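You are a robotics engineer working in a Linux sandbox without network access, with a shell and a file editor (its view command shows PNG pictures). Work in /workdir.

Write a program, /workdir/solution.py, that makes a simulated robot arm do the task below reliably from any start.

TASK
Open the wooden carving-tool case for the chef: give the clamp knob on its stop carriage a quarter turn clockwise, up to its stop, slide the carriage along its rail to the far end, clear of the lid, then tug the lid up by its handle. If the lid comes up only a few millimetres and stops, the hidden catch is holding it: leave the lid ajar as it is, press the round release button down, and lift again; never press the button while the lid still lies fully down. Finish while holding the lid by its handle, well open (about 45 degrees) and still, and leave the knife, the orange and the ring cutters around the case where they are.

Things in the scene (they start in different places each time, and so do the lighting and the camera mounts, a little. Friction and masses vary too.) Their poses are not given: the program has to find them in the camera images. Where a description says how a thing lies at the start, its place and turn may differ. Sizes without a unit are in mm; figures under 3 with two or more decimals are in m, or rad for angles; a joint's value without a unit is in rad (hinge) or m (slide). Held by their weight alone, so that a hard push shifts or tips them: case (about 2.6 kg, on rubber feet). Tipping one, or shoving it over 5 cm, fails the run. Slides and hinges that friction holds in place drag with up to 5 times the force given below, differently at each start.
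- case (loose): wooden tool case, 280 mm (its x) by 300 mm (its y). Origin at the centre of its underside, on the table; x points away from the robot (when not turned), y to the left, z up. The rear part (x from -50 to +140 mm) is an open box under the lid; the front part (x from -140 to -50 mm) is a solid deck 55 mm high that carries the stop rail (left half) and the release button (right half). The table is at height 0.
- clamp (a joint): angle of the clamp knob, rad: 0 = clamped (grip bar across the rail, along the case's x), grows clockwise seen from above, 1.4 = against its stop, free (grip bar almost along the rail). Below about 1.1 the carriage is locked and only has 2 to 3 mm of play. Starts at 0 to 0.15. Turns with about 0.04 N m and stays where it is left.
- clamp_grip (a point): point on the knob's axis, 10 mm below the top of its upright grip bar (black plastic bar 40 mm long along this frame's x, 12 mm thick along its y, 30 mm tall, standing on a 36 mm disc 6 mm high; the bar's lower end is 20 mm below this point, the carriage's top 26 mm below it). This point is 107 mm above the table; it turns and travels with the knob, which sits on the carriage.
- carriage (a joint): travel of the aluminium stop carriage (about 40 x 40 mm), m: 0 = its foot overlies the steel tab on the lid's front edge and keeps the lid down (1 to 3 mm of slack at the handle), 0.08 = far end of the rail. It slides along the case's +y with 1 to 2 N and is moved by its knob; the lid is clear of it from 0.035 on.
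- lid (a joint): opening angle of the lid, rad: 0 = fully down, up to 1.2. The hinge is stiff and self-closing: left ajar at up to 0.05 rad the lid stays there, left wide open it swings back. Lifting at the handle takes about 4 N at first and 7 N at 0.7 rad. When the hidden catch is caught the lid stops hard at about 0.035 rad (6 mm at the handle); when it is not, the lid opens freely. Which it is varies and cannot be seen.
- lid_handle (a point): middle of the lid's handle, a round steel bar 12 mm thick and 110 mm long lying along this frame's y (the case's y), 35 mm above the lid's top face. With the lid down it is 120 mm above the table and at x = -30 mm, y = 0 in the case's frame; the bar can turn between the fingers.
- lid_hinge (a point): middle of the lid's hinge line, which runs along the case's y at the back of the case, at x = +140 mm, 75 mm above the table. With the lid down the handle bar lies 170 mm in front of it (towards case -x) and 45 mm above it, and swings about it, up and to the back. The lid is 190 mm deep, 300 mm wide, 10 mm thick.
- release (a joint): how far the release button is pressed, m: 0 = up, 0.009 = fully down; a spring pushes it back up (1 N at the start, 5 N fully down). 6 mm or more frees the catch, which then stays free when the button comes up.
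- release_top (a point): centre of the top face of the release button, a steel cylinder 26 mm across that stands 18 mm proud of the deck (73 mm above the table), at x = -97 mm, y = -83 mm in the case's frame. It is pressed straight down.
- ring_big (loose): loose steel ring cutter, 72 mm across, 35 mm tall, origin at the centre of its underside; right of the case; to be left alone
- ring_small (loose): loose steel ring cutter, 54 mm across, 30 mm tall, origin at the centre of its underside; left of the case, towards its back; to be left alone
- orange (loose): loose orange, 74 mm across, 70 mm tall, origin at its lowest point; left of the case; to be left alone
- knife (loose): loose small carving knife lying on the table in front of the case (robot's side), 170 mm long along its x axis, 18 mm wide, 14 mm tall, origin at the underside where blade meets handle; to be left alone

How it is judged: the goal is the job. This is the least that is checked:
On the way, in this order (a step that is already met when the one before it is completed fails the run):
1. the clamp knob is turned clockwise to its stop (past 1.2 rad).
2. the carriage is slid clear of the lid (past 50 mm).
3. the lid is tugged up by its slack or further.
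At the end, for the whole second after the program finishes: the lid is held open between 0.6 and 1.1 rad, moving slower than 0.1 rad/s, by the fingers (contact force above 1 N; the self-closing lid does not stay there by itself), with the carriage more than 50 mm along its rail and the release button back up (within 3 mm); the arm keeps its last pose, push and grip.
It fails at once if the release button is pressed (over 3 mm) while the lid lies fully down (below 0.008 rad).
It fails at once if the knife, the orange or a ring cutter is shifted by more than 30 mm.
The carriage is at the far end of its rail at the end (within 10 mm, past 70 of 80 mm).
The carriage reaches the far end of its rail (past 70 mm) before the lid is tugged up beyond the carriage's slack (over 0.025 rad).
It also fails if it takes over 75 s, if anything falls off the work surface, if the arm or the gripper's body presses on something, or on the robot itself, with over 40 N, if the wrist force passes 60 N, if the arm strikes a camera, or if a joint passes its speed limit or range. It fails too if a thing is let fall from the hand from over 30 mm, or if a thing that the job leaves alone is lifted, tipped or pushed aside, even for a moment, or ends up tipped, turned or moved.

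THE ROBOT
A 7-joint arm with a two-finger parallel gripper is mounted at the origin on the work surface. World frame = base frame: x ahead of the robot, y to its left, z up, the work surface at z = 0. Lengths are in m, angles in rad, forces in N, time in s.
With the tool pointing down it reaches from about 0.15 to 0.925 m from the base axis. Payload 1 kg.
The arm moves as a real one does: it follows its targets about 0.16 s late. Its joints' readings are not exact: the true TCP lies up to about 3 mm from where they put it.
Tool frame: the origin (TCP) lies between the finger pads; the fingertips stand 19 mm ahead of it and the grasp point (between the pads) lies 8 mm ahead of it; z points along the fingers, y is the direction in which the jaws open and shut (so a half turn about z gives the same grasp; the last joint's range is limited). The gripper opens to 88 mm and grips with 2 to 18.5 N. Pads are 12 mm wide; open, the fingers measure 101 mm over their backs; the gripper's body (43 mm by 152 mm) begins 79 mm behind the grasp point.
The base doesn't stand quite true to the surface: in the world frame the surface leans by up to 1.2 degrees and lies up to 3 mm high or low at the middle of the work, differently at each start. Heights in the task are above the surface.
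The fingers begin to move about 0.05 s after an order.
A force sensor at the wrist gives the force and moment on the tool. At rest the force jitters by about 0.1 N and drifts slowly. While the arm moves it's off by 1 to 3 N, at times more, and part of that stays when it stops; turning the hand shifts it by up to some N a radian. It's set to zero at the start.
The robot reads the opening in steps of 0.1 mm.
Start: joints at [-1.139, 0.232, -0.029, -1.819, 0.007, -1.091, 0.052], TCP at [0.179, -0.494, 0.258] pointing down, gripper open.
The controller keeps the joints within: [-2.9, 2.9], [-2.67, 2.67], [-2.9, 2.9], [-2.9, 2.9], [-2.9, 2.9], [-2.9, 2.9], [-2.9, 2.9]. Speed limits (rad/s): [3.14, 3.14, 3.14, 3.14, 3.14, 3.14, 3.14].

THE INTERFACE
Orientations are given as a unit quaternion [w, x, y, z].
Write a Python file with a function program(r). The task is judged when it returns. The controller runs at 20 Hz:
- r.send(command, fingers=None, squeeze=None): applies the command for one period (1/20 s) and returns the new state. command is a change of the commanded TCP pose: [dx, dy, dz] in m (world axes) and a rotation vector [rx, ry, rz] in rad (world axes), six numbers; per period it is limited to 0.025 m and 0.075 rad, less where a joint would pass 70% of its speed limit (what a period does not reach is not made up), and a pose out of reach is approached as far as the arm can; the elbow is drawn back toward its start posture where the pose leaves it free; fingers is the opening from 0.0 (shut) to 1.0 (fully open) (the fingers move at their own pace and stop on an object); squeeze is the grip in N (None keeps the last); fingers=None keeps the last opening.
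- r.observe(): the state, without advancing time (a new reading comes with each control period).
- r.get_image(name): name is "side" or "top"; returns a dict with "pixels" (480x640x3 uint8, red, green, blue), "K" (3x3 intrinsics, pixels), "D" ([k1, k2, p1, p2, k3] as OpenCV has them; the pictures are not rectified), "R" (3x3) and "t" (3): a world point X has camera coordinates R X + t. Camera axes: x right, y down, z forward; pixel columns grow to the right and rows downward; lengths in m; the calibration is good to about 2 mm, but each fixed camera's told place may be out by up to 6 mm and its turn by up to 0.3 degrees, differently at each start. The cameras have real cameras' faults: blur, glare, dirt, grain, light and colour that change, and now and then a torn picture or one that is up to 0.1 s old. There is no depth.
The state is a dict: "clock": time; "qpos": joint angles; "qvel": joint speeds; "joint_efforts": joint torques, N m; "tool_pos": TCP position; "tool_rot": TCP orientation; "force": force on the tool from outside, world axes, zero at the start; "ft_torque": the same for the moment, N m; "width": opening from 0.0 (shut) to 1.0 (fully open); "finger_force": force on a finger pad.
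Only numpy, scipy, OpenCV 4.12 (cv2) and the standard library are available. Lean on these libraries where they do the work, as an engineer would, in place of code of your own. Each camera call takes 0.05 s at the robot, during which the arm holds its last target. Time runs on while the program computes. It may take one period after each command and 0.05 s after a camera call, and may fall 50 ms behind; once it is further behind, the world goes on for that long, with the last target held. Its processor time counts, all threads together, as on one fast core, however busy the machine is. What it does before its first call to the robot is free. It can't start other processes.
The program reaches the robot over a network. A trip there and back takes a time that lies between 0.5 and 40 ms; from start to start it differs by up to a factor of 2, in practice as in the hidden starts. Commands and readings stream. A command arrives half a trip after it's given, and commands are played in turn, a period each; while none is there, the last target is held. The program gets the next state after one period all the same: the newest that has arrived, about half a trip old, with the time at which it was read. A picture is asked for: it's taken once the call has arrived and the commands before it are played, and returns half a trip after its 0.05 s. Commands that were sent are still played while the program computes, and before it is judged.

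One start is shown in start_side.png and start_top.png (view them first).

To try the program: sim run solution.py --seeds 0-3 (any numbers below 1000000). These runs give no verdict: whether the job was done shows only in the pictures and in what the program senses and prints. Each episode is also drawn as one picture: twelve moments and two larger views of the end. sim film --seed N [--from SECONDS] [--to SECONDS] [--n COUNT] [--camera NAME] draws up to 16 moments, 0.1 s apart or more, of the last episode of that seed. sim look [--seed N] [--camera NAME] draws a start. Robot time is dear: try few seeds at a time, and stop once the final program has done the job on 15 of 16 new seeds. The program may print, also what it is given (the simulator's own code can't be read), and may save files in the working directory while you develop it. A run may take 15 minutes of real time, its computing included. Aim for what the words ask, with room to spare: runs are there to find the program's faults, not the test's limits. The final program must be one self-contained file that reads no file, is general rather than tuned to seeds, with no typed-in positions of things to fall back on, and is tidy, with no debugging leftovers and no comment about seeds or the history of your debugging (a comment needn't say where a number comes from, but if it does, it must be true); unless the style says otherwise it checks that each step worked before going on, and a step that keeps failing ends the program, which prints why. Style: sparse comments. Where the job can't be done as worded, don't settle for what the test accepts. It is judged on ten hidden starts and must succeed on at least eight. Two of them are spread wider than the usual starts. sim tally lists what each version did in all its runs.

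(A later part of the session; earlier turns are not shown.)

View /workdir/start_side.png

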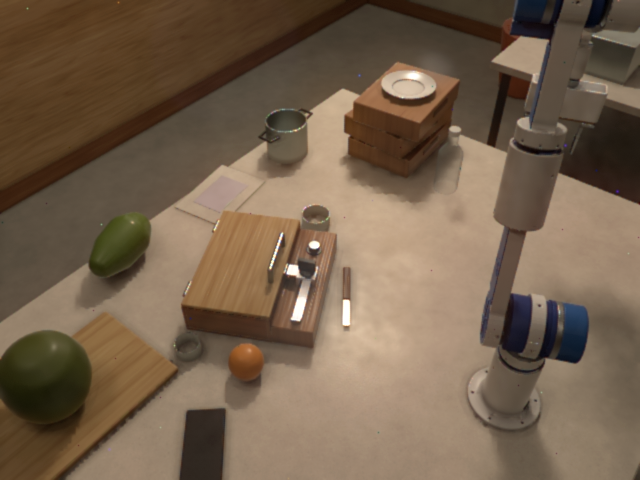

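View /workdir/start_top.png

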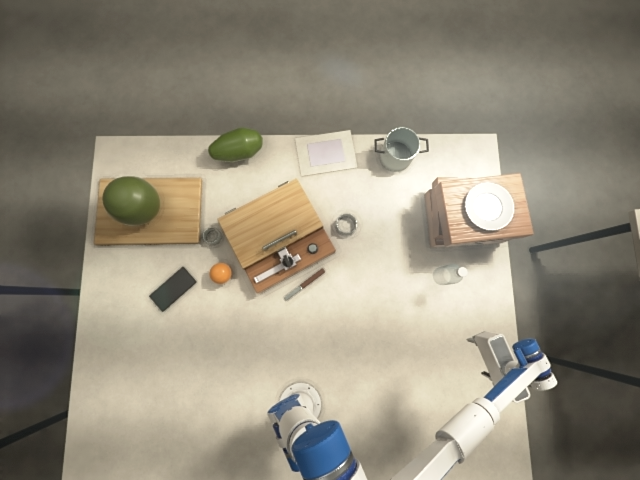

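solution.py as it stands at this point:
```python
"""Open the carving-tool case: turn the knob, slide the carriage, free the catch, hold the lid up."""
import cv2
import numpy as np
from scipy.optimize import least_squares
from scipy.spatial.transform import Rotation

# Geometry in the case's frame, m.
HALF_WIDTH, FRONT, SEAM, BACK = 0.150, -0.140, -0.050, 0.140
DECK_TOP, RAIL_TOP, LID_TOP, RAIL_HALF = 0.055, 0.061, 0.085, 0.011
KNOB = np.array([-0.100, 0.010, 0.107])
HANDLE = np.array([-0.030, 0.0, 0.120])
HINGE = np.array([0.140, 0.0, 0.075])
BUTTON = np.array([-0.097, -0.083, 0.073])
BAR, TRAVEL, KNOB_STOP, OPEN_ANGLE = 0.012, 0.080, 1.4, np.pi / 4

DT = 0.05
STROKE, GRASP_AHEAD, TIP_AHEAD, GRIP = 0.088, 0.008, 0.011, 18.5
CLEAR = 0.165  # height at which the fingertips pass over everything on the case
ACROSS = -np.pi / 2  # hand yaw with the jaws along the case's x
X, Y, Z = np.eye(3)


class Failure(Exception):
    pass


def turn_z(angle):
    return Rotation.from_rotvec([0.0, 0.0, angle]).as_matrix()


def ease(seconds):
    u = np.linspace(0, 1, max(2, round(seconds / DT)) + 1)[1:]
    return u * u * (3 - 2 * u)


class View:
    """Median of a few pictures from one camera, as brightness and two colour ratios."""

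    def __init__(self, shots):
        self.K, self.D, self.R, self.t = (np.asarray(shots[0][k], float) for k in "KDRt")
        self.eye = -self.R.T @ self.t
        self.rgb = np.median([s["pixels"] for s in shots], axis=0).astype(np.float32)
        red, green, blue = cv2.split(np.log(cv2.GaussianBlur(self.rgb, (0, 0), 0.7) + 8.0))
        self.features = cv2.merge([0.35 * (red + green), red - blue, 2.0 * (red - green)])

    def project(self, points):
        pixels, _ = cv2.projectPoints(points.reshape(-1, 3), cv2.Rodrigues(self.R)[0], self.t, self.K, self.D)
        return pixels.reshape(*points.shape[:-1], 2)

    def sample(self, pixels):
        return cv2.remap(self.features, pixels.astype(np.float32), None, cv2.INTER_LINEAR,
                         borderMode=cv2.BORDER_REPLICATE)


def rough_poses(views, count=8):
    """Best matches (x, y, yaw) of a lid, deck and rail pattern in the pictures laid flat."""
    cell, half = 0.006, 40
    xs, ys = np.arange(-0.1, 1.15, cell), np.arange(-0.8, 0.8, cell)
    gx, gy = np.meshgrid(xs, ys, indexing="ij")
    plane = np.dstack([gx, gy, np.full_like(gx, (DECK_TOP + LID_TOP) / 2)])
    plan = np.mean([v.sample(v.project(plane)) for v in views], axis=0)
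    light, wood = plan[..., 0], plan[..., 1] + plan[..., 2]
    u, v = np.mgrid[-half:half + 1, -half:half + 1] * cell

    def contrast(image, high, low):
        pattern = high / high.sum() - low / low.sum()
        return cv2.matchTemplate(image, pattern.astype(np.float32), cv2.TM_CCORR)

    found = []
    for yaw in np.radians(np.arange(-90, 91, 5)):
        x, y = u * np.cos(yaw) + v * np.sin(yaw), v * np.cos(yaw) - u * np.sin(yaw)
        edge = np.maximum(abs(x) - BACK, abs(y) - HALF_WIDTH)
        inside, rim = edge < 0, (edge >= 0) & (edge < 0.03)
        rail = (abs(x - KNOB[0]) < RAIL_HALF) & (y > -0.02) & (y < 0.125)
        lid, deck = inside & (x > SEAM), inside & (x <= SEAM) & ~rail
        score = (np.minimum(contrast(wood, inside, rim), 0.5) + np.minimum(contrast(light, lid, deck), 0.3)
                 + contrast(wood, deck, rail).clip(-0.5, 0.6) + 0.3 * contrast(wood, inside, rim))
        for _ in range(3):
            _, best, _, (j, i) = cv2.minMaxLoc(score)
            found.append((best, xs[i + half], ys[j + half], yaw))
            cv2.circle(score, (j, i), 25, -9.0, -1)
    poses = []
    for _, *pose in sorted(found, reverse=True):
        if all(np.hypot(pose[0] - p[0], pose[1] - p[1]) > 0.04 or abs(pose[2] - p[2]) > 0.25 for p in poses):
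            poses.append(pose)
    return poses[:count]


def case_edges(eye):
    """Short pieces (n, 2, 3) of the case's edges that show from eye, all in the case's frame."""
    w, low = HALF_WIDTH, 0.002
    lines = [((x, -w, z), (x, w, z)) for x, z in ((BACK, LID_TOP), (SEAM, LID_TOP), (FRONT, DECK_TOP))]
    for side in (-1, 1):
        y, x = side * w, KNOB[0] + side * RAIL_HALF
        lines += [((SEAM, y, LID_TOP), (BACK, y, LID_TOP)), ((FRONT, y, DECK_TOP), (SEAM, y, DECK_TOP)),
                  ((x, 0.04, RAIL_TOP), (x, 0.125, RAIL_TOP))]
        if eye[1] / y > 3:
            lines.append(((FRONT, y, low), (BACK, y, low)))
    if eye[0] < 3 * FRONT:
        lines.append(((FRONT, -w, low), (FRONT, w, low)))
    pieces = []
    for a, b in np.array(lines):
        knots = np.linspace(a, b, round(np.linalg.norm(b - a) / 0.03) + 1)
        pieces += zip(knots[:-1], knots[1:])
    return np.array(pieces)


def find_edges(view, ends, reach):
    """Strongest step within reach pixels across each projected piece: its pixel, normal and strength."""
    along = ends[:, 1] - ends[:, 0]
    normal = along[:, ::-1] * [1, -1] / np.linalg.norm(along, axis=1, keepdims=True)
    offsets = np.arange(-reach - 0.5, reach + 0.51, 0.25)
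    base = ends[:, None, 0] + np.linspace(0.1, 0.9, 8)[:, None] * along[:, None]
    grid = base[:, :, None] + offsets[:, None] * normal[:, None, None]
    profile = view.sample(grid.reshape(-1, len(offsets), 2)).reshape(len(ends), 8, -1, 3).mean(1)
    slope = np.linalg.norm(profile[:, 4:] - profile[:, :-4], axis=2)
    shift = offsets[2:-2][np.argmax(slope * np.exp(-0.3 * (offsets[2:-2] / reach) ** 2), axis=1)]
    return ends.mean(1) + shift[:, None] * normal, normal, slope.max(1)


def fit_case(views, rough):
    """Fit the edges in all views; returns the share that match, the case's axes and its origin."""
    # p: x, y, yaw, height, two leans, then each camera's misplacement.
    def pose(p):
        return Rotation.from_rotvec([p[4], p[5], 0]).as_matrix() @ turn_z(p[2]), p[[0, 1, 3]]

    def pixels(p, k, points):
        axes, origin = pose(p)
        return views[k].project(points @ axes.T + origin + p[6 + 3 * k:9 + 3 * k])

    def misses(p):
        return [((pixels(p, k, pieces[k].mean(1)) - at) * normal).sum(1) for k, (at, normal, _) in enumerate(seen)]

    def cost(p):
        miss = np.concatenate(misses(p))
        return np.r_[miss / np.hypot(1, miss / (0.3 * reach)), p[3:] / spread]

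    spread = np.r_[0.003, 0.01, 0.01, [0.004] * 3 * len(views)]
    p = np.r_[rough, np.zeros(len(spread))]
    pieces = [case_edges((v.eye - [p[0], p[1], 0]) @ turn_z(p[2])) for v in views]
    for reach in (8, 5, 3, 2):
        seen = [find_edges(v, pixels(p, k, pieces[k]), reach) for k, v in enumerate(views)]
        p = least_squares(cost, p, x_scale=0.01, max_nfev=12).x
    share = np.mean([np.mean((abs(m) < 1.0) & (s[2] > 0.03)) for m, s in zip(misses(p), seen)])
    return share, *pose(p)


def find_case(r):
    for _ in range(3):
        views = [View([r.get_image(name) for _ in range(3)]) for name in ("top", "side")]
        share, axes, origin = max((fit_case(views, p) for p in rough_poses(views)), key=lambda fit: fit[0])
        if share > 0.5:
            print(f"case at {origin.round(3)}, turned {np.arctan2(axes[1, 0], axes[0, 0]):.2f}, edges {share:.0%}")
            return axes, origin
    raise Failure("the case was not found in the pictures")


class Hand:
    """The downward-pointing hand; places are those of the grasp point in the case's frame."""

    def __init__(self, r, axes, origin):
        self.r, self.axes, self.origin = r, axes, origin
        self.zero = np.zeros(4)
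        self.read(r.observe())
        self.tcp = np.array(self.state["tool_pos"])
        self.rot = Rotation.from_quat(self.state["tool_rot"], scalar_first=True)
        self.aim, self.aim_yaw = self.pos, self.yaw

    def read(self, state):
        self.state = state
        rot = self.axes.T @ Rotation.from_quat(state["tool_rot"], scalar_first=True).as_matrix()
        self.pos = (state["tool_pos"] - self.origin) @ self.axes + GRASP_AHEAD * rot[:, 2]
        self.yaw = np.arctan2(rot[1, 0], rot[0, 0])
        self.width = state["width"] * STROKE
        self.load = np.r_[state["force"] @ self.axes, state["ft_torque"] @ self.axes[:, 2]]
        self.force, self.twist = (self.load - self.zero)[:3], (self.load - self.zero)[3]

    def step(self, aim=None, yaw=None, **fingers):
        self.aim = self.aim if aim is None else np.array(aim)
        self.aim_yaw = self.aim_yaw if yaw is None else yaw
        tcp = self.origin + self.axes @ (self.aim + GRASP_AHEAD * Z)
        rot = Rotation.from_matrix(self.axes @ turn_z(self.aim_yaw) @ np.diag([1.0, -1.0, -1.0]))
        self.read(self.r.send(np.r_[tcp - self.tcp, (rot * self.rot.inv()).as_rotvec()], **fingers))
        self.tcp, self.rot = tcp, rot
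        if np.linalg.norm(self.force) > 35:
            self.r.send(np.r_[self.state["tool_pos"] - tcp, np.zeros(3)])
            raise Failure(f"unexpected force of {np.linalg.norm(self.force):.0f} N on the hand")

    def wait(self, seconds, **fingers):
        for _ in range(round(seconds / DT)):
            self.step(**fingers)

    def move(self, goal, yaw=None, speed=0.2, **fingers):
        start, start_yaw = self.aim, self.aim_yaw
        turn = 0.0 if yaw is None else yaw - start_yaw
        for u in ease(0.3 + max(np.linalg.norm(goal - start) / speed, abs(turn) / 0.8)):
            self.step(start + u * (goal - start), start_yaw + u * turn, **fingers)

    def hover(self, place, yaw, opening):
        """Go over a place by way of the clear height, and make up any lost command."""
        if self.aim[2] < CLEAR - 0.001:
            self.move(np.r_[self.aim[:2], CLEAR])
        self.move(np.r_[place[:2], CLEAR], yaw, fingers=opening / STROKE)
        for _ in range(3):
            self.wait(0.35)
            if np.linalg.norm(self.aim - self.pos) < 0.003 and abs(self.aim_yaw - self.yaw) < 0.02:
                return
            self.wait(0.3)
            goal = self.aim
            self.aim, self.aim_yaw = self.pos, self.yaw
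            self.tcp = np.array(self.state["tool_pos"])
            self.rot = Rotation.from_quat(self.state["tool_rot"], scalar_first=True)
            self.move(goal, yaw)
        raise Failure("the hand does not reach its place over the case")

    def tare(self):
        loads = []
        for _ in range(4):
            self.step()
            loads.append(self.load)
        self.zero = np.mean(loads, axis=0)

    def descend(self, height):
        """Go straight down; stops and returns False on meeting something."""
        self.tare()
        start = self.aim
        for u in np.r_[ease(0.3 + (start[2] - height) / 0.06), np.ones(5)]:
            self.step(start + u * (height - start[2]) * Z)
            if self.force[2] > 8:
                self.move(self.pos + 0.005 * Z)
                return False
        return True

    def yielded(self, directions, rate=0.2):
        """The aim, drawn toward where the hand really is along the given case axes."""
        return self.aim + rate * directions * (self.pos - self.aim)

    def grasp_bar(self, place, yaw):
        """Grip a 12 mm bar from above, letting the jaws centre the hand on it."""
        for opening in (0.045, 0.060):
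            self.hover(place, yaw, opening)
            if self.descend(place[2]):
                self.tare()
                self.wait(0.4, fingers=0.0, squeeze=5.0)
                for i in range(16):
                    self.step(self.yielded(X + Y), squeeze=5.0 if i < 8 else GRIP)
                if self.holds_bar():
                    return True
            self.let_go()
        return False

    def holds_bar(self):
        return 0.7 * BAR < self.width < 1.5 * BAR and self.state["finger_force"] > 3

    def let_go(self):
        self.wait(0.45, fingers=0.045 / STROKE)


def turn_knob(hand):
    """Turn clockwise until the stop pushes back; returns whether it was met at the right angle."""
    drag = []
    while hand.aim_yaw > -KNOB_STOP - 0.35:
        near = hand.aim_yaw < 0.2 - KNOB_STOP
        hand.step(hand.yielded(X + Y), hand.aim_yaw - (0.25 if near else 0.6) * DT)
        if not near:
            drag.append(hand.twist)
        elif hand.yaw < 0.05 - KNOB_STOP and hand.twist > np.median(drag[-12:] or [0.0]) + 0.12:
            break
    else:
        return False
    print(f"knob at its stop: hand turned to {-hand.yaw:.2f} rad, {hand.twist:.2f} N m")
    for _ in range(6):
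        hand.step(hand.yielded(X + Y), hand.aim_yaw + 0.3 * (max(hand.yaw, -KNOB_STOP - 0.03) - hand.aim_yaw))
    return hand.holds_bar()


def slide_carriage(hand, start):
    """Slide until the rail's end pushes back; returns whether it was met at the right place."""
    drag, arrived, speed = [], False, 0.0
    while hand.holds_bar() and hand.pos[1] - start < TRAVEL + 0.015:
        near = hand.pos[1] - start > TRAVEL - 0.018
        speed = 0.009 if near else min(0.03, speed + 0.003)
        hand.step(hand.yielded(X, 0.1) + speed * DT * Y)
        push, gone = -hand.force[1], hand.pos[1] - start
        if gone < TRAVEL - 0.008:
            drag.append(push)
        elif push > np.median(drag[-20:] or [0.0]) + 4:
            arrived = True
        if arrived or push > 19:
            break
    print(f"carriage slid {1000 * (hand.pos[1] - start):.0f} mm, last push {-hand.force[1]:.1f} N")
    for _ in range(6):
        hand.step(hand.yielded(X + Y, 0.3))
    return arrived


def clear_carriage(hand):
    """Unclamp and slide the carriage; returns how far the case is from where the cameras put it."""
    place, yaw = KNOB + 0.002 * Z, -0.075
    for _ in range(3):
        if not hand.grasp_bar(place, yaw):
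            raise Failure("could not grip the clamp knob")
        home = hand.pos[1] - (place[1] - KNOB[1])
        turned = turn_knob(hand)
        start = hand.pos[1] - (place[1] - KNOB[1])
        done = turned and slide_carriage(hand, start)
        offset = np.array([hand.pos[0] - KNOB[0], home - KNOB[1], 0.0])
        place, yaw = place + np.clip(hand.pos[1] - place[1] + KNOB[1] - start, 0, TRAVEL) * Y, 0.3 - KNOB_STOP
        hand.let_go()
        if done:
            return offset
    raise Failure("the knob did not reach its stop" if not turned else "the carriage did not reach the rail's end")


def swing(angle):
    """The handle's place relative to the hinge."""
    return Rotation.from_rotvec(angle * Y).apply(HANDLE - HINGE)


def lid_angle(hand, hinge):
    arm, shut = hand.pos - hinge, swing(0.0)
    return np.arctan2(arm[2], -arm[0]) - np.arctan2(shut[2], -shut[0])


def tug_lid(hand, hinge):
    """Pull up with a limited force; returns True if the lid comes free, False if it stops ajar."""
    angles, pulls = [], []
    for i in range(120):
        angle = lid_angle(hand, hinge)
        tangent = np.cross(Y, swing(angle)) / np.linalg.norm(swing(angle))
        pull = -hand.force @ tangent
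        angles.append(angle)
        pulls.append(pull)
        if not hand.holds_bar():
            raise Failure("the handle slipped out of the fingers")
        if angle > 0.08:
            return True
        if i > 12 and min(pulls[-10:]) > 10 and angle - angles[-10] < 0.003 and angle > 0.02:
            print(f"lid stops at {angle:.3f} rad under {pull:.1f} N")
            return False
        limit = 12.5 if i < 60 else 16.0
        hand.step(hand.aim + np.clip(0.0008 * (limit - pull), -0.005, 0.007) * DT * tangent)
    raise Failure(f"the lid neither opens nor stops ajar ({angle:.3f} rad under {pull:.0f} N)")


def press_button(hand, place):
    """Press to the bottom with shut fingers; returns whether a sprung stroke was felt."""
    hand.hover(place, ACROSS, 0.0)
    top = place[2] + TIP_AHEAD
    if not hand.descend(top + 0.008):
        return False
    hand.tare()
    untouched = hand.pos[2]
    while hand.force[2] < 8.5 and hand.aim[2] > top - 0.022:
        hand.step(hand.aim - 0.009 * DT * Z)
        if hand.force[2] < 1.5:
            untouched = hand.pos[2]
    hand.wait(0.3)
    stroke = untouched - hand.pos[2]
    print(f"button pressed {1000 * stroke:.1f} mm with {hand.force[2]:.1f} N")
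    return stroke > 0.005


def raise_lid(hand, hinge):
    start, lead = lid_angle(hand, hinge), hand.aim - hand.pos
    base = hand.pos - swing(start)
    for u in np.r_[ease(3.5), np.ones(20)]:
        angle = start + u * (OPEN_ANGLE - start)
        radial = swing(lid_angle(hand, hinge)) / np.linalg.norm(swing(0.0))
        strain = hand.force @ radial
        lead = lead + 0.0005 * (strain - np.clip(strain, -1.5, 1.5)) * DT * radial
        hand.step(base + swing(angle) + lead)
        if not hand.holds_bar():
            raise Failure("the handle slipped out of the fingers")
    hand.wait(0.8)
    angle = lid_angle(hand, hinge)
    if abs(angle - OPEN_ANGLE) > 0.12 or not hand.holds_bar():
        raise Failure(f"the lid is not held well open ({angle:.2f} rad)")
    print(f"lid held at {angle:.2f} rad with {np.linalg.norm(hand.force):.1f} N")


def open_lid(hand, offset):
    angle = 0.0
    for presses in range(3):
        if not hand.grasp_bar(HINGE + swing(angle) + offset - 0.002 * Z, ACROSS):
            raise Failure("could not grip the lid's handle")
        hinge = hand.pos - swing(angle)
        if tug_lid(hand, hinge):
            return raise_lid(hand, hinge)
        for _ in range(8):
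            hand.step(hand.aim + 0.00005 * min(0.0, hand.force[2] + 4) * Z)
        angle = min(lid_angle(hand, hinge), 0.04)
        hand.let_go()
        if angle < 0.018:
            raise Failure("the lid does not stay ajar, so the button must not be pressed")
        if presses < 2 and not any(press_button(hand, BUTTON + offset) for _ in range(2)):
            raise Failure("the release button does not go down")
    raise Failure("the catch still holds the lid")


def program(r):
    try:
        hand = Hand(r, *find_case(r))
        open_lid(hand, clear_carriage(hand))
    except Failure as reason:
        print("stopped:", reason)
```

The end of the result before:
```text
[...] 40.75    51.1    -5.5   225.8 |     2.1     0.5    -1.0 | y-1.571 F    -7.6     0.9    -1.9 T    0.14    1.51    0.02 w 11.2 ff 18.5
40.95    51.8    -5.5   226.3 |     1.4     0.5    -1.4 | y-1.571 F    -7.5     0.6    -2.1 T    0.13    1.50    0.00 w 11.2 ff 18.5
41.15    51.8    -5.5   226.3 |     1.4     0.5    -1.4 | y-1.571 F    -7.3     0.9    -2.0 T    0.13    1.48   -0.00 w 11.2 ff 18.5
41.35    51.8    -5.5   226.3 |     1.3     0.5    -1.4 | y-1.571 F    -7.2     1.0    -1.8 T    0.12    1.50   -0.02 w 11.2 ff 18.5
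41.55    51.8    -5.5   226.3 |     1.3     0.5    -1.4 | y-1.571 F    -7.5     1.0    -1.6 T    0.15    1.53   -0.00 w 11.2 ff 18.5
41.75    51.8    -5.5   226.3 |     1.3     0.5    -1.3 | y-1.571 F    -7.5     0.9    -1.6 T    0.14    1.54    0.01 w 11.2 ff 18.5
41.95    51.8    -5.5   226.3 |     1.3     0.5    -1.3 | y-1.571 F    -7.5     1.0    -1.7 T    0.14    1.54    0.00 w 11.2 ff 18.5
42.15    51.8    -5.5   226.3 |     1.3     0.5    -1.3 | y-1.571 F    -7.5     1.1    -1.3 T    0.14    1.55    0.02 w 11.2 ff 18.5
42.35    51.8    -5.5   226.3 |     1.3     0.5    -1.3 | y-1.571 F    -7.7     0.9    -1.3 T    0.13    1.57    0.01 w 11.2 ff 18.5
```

```bash
cd /workdir; python3 - <<'E'
s=open('solution.py').read()
a=s.index('    def yielded(');b=s.index('def program(r)')
s=s[:a]+'''    def follow(self, directions, rate=0.2):
        """A step of the aim toward where the hand really is, along the given case axes."""
        return rate * directions * (self.pos - self.aim)

    def relieve(self, direction):
        """A step of the aim that gives way to the force along a direction."""
        strain = self.force @ direction
        return np.clip(0.0015 * (strain - np.clip(strain, -0.8, 0.8)), -0.008, 0.008) * DT * direction

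    def grasp_bar(self, place, yaw):
        """Grip a 12 mm bar from above, letting the jaws centre the hand on it."""
        jaws = turn_z(yaw) @ Y
        for opening in (0.045, 0.060):
            self.hover(place, yaw, opening)
            if self.descend(place[2]):
                self.tare()
                self.wait(0.4, fingers=0.0, squeeze=5.0)
                for _ in range(8):
                    self.step(self.aim + self.follow(X + Y, 0.25))
                for _ in range(12):
                    self.step(self.aim + self.relieve(jaws), squeeze=GRIP)
                if self.holds_bar():
                    return True
            self.let_go()
        return False

    def holds_bar(self):
        return 0.7 * BAR < self.width < 1.5 * BAR and self.state["finger_force"] > 3

    def let_go(self):
        self.wait(0.45, fingers=0.045 / STROKE)


def turn_knob(hand):
    """Turn clockwise; returns whether the stop pushed back at the angle where it should."""
    drag = []
    while True:
        near = hand.aim_yaw < 0.2 - KNOB_STOP
        hand.step(hand.aim + hand.follow(X + Y), hand.aim_yaw - (0.25 if near else 0.6) * DT)
        if not near:
            drag.append(hand.twist)
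        elif hand.yaw < 0.05 - KNOB_STOP and hand.twist > np.median(drag[-12:] or [0.2]) + 0.1:
            break
        if hand.aim_yaw < -KNOB_STOP - 0.3 or hand.twist > 1.0 or not hand.holds_bar():
            return False
    print(f"knob at its stop: hand turned to {-hand.yaw:.2f} rad, {hand.twist:.2f} N m")
    rest = max(hand.yaw, -KNOB_STOP - 0.03)
    for _ in range(6):
        hand.step(hand.aim + hand.follow(X + Y), hand.aim_yaw + 0.3 * (rest - hand.aim_yaw))
    return hand.holds_bar()


def slide_carriage(hand, start):
    """Slide along the rail; returns whether its end pushed back at the place where it should."""
    drag, speed, arrived = [], 0.0, False
    while hand.holds_bar() and hand.aim[1] - start < TRAVEL + 0.03 and not arrived and -hand.force[1] < 19:
        near = hand.pos[1] - start > TRAVEL - 0.02
        speed = 0.009 if near else min(0.03, speed + 0.003)
        hand.step(hand.aim + hand.follow(X, 0.1) + speed * DT * Y)
        push, gone = -hand.force[1], hand.pos[1] - start
        if gone < TRAVEL - 0.012:
            drag.append(push)
        else:
            arrived = push > np.median(drag[-20:] or [10.0]) + 4
    print(f"carriage slid {1000 * (hand.pos[1] - start):.0f} mm, last push {-hand.force[1]:.1f} N")
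    for _ in range(6):
        hand.step(hand.aim + hand.follow(X + Y, 0.3))
    return arrived


def clear_carriage(hand):
    """Unclamp and slide the carriage; returns how far the case is from where the cameras put it."""
    grip, yaw, gone = KNOB + 0.002 * Z, -0.075, 0.0
    hand.move(np.r_[grip[:2], hand.aim[2]], yaw, speed=0.25)
    for attempt in range(3):
        if not hand.grasp_bar(grip + gone * Y, yaw):
            raise Failure("could not grip the clamp knob")
        if attempt == 0:
            home = hand.pos[1]
        turned = turn_knob(hand)
        start = hand.pos[1] - gone
        done = turned and slide_carriage(hand, start)
        offset = np.array([hand.pos[0] - KNOB[0], home - KNOB[1], 0.0])
        gone, yaw = np.clip(hand.pos[1] - start, 0, TRAVEL), max(hand.yaw, -KNOB_STOP)
        hand.let_go()
        if done:
            return offset
    raise Failure("the carriage does not reach the rail's end" if turned else "the knob does not reach its stop")


def swing(angle):
    """The handle's place relative to the hinge."""
    return Rotation.from_rotvec(angle * Y).apply(HANDLE - HINGE)


def lid_state(hand, hinge):
    """The lid's angle as the hand has it, and the handle's outward and opening directions."""
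    if not hand.holds_bar():
        raise Failure("the handle slipped out of the fingers")
    arm, shut = hand.pos - hinge, swing(0.0)
    angle = np.arctan2(arm[2], -arm[0]) - np.arctan2(shut[2], -shut[0])
    outward = swing(angle) / np.linalg.norm(shut)
    return angle, outward, np.cross(Y, outward)


def tug_lid(hand, hinge, drag):
    """Pull little harder than the hinge drags, so as not to lift the case; returns whether the lid is free.

    The pulls felt while the lid rises short of the catch are added to drag.
    """
    angles, pulls = [], []
    for _ in range(round(7 / DT)):
        angle, outward, opening = lid_state(hand, hinge)
        pull = -hand.force @ opening
        angles.append(angle)
        pulls.append(pull)
        if angle > 0.075:
            return True
        if 0.01 < angle < 0.024:
            drag.append(pull)
        limit = np.clip(np.median(drag) + 5.5, 10.0, 17.0) if drag else 17.0
        if len(pulls) > 10 and min(pulls[-10:]) > limit - 2 and angle - angles[-10] < 0.003 and angle > 0.02:
            print(f"lid stops at {angle:.3f} rad under {pull:.1f} N")
            return False
        speed = np.clip(0.0012 * (limit - pull), -0.005, 0.007)
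        hand.step(hand.aim + speed * DT * opening + hand.relieve(outward))
    raise Failure(f"the lid neither opens nor stops ajar ({angle:.3f} rad under {pull:.0f} N)")


def leave_ajar(hand, hinge):
    """Ease the pull and let go without pushing the lid down; returns its angle."""
    for _ in range(12):
        angle, outward, opening = lid_state(hand, hinge)
        slack = np.clip(0.001 * (hand.force @ opening + 5), -0.006, 0.0)
        hand.step(hand.aim + slack * DT * opening + hand.relieve(outward))
    angle = lid_state(hand, hinge)[0]
    hand.let_go()
    if not 0.018 < angle < 0.055:
        raise Failure(f"the lid will not stay ajar at {angle:.3f} rad, so the button must not be pressed")
    return angle


def press_button(hand, place):
    """Press to the bottom with shut fingers; returns whether a sprung stroke was felt."""
    hand.hover(place, ACROSS, 0.0)
    top = place[2] + TIP_AHEAD
    if not hand.descend(top + 0.009):
        return False
    hand.tare()
    untouched = hand.pos[2]
    while hand.force[2] < 8 and hand.aim[2] > top - 0.024:
        hand.step(hand.aim - (0.009 if hand.force[2] < 3.5 else 0.005) * DT * Z)
        if hand.force[2] < 1.2:
            untouched = hand.pos[2]
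    hand.wait(0.3)
    stroke = untouched - hand.pos[2]
    print(f"button pressed {1000 * stroke:.1f} mm with {hand.force[2]:.1f} N")
    return stroke > 0.005


def raise_lid(hand, hinge):
    start = lid_state(hand, hinge)[0]
    centre = hand.aim - swing(start)
    for u in np.r_[ease(3.5), np.ones(10)]:
        centre = centre + hand.relieve(lid_state(hand, hinge)[1])
        hand.step(centre + swing(start + u * (OPEN_ANGLE - start)))
    hand.wait(1.0)
    angle, _, opening = lid_state(hand, hinge)
    if abs(angle - OPEN_ANGLE) > 0.12:
        raise Failure(f"the lid is not well open ({angle:.2f} rad)")
    print(f"lid held at {angle:.2f} rad with {-hand.force @ opening:.1f} N")


def open_lid(hand, offset):
    angle, drag = 0.0, []
    for presses in range(3):
        if not hand.grasp_bar(HINGE + swing(angle) + offset - 0.002 * Z, ACROSS):
            raise Failure("could not grip the lid's handle")
        hinge = hand.pos - swing(angle)
        if tug_lid(hand, hinge, drag):
            return raise_lid(hand, hinge)
        angle = leave_ajar(hand, hinge)
        if presses < 2 and not any(press_button(hand, BUTTON + offset) for _ in range(2)):
            raise Failure("the release button does not go down")
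    raise Failure("the catch still holds the lid")


'''+s[b:]
open('solution.py','w').write(s)
E
cat > mk.sh <<'E'
cat solution.py > dev.py; cat >> dev.py <<'F'
DBG={}
_fc=find_case
def find_case(r):
    DBG['im0']={c:[r.get_image(c) for _ in range(3)] for c in('top','side')}
    a,o=_fc(r);DBG.update(R=a,o=o);return a,o
_pb=press_button
def press_button(h,p):
    h.hover(p,ACROSS,0.);DBG['im1']=[h.r.get_image('side') for _ in range(3)];return _pb(h,p)
_tl=tug_lid
def tug_lid(h,hi,d):
    t=h.state['clock'];x=_tl(h,hi,d);print('t',t,'hinge-nom',(1e3*(hi-HINGE)).round(1),'drag',np.median(d).round(1));return x
F
cat logw.py >> dev.py
E
sh mk.sh; sim run dev.py --seeds 2-7
```

```text
seed 2: ran (30.38 s, 0.93 s of it while the program computed)
  peaks (forces smoothed over 0.04 s; joint_speed as a share of its limit): {'wrist_N': 14.51, 'joint_speed': 0.17}
  printed:
    case at [ 0.598 -0.007 -0.001], turned -0.19, edges 86%
    knob at its stop: hand turned to 1.42 rad, 0.22 N m
    carriage slid 76 mm, last push 6.9 N
    t 22.0083 hinge-nom [-8.5 -5.4 -1.7] drag 4.5
    lid held at 0.78 rad with 7.1 N
    /workdir/logs/l1799226718249286901.pkl
seed 3: ran (31.22 s, 0.91 s of it while the program computed)
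  peaks (forces smoothed over 0.04 s; joint_speed as a share of its limit): {'wrist_N': 13.12, 'joint_speed': 0.17}
  printed:
    case at [ 0.56   0.017 -0.   ], turned 0.46, edges 90%
    knob at its stop: hand turned to 1.44 rad, 0.34 N m
    carriage slid 103 mm, last push 5.5 N
    stopped: could not grip the clamp knob
    /workdir/logs/l1799226719150222245.pkl
seed 4: ran (31.41 s, 0.9 s of it while the program computed)
  peaks (forces smoothed over 0.04 s; joint_speed as a share of its limit): {'wrist_N': 12.0, 'joint_speed': 0.17}
  printed:
    case at [ 0.568 -0.021 -0.003], turned 0.27, edges 92%
    knob at its stop: hand turned to 1.43 rad, 0.29 N m
    carriage slid 105 mm, last push 5.8 N
    stopped: could not grip the clamp knob
    /workdir/logs/l1799226718221756111.pkl
seed 5: ran (44.85 s, 0.94 s of it while the program computed)
  peaks (forces smoothed over 0.04 s; joint_speed as a share of its limit): {'wrist_N': 15.47, 'joint_speed': 0.17}
  printed:
    case at [ 0.573 -0.051 -0.002], turned 0.01, edges 85%
    knob at its stop: hand turned to 1.44 rad, 0.25 N m
    carriage slid 79 mm, last push 8.3 N
    lid stops at 0.036 rad under 15.3 N
    t 22.3083 hinge-nom [-1.8 -2.6 -1.6] drag 4.6
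    button pressed 8.4 mm with 10.8 N
    t 37.4167 hinge-nom [-0.3 -2.6 -1.8] drag 4.6
    lid held at 0.79 rad with 7.4 N
    /workdir/logs/l1799226728567315941.pkl
seed 6: ran (31.07 s, 0.98 s of it while the program computed)
  peaks (forces smoothed over 0.04 s; joint_speed as a share of its limit): {'wrist_N': 9.55, 'joint_speed': 0.17}
  printed:
    case at [ 0.554  0.035 -0.001], turned 0.00, edges 89%
    knob at its stop: hand turned to 1.42 rad, 0.24 N m
    carriage slid 80 mm, last push 9.0 N
    t 22.675 hinge-nom [-1.8  0.4 -2.3] drag 4.2
    lid held at 0.79 rad with 7.5 N
    /workdir/logs/l1799226740628304288.pkl
seed 7: ran (44.8 s, 0.96 s of it while the program computed)
  peaks (forces smoothed over 0.04 s; joint_speed as a share of its limit): {'wrist_N': 15.09, 'joint_speed': 0.19}
  printed:
    case at [ 0.53   0.006 -0.001], turned 0.01, edges 98%
    knob at its stop: hand turned to 1.42 rad, 0.21 N m
    carriage slid 80 mm, last push 10.8 N
    lid stops at 0.035 rad under 14.6 N
    t 22.3833 hinge-nom [-3.4 -1.8 -1.9] drag 4.7
    button pressed 8.1 mm with 11.0 N
    t 37.225 hinge-nom [-2.2 -1.8 -1.8] drag 4.7
    lid held at 0.79 rad with 7.6 N
    /workdir/logs/l1799226750464834163.pkl
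seed 2 drawn, picture: /workdir/pics/film_17_2.png
seed 3 drawn, picture: /workdir/pics/film_17_3.png
seed 4 drawn, picture: /workdir/pics/film_17_4.png
seed 5 drawn, picture: /workdir/pics/film_17_5.png
seed 6 drawn, picture: /workdir/pics/film_17_6.png
seed 7 drawn, picture: /workdir/pics/film_17_7.png
6 run
```

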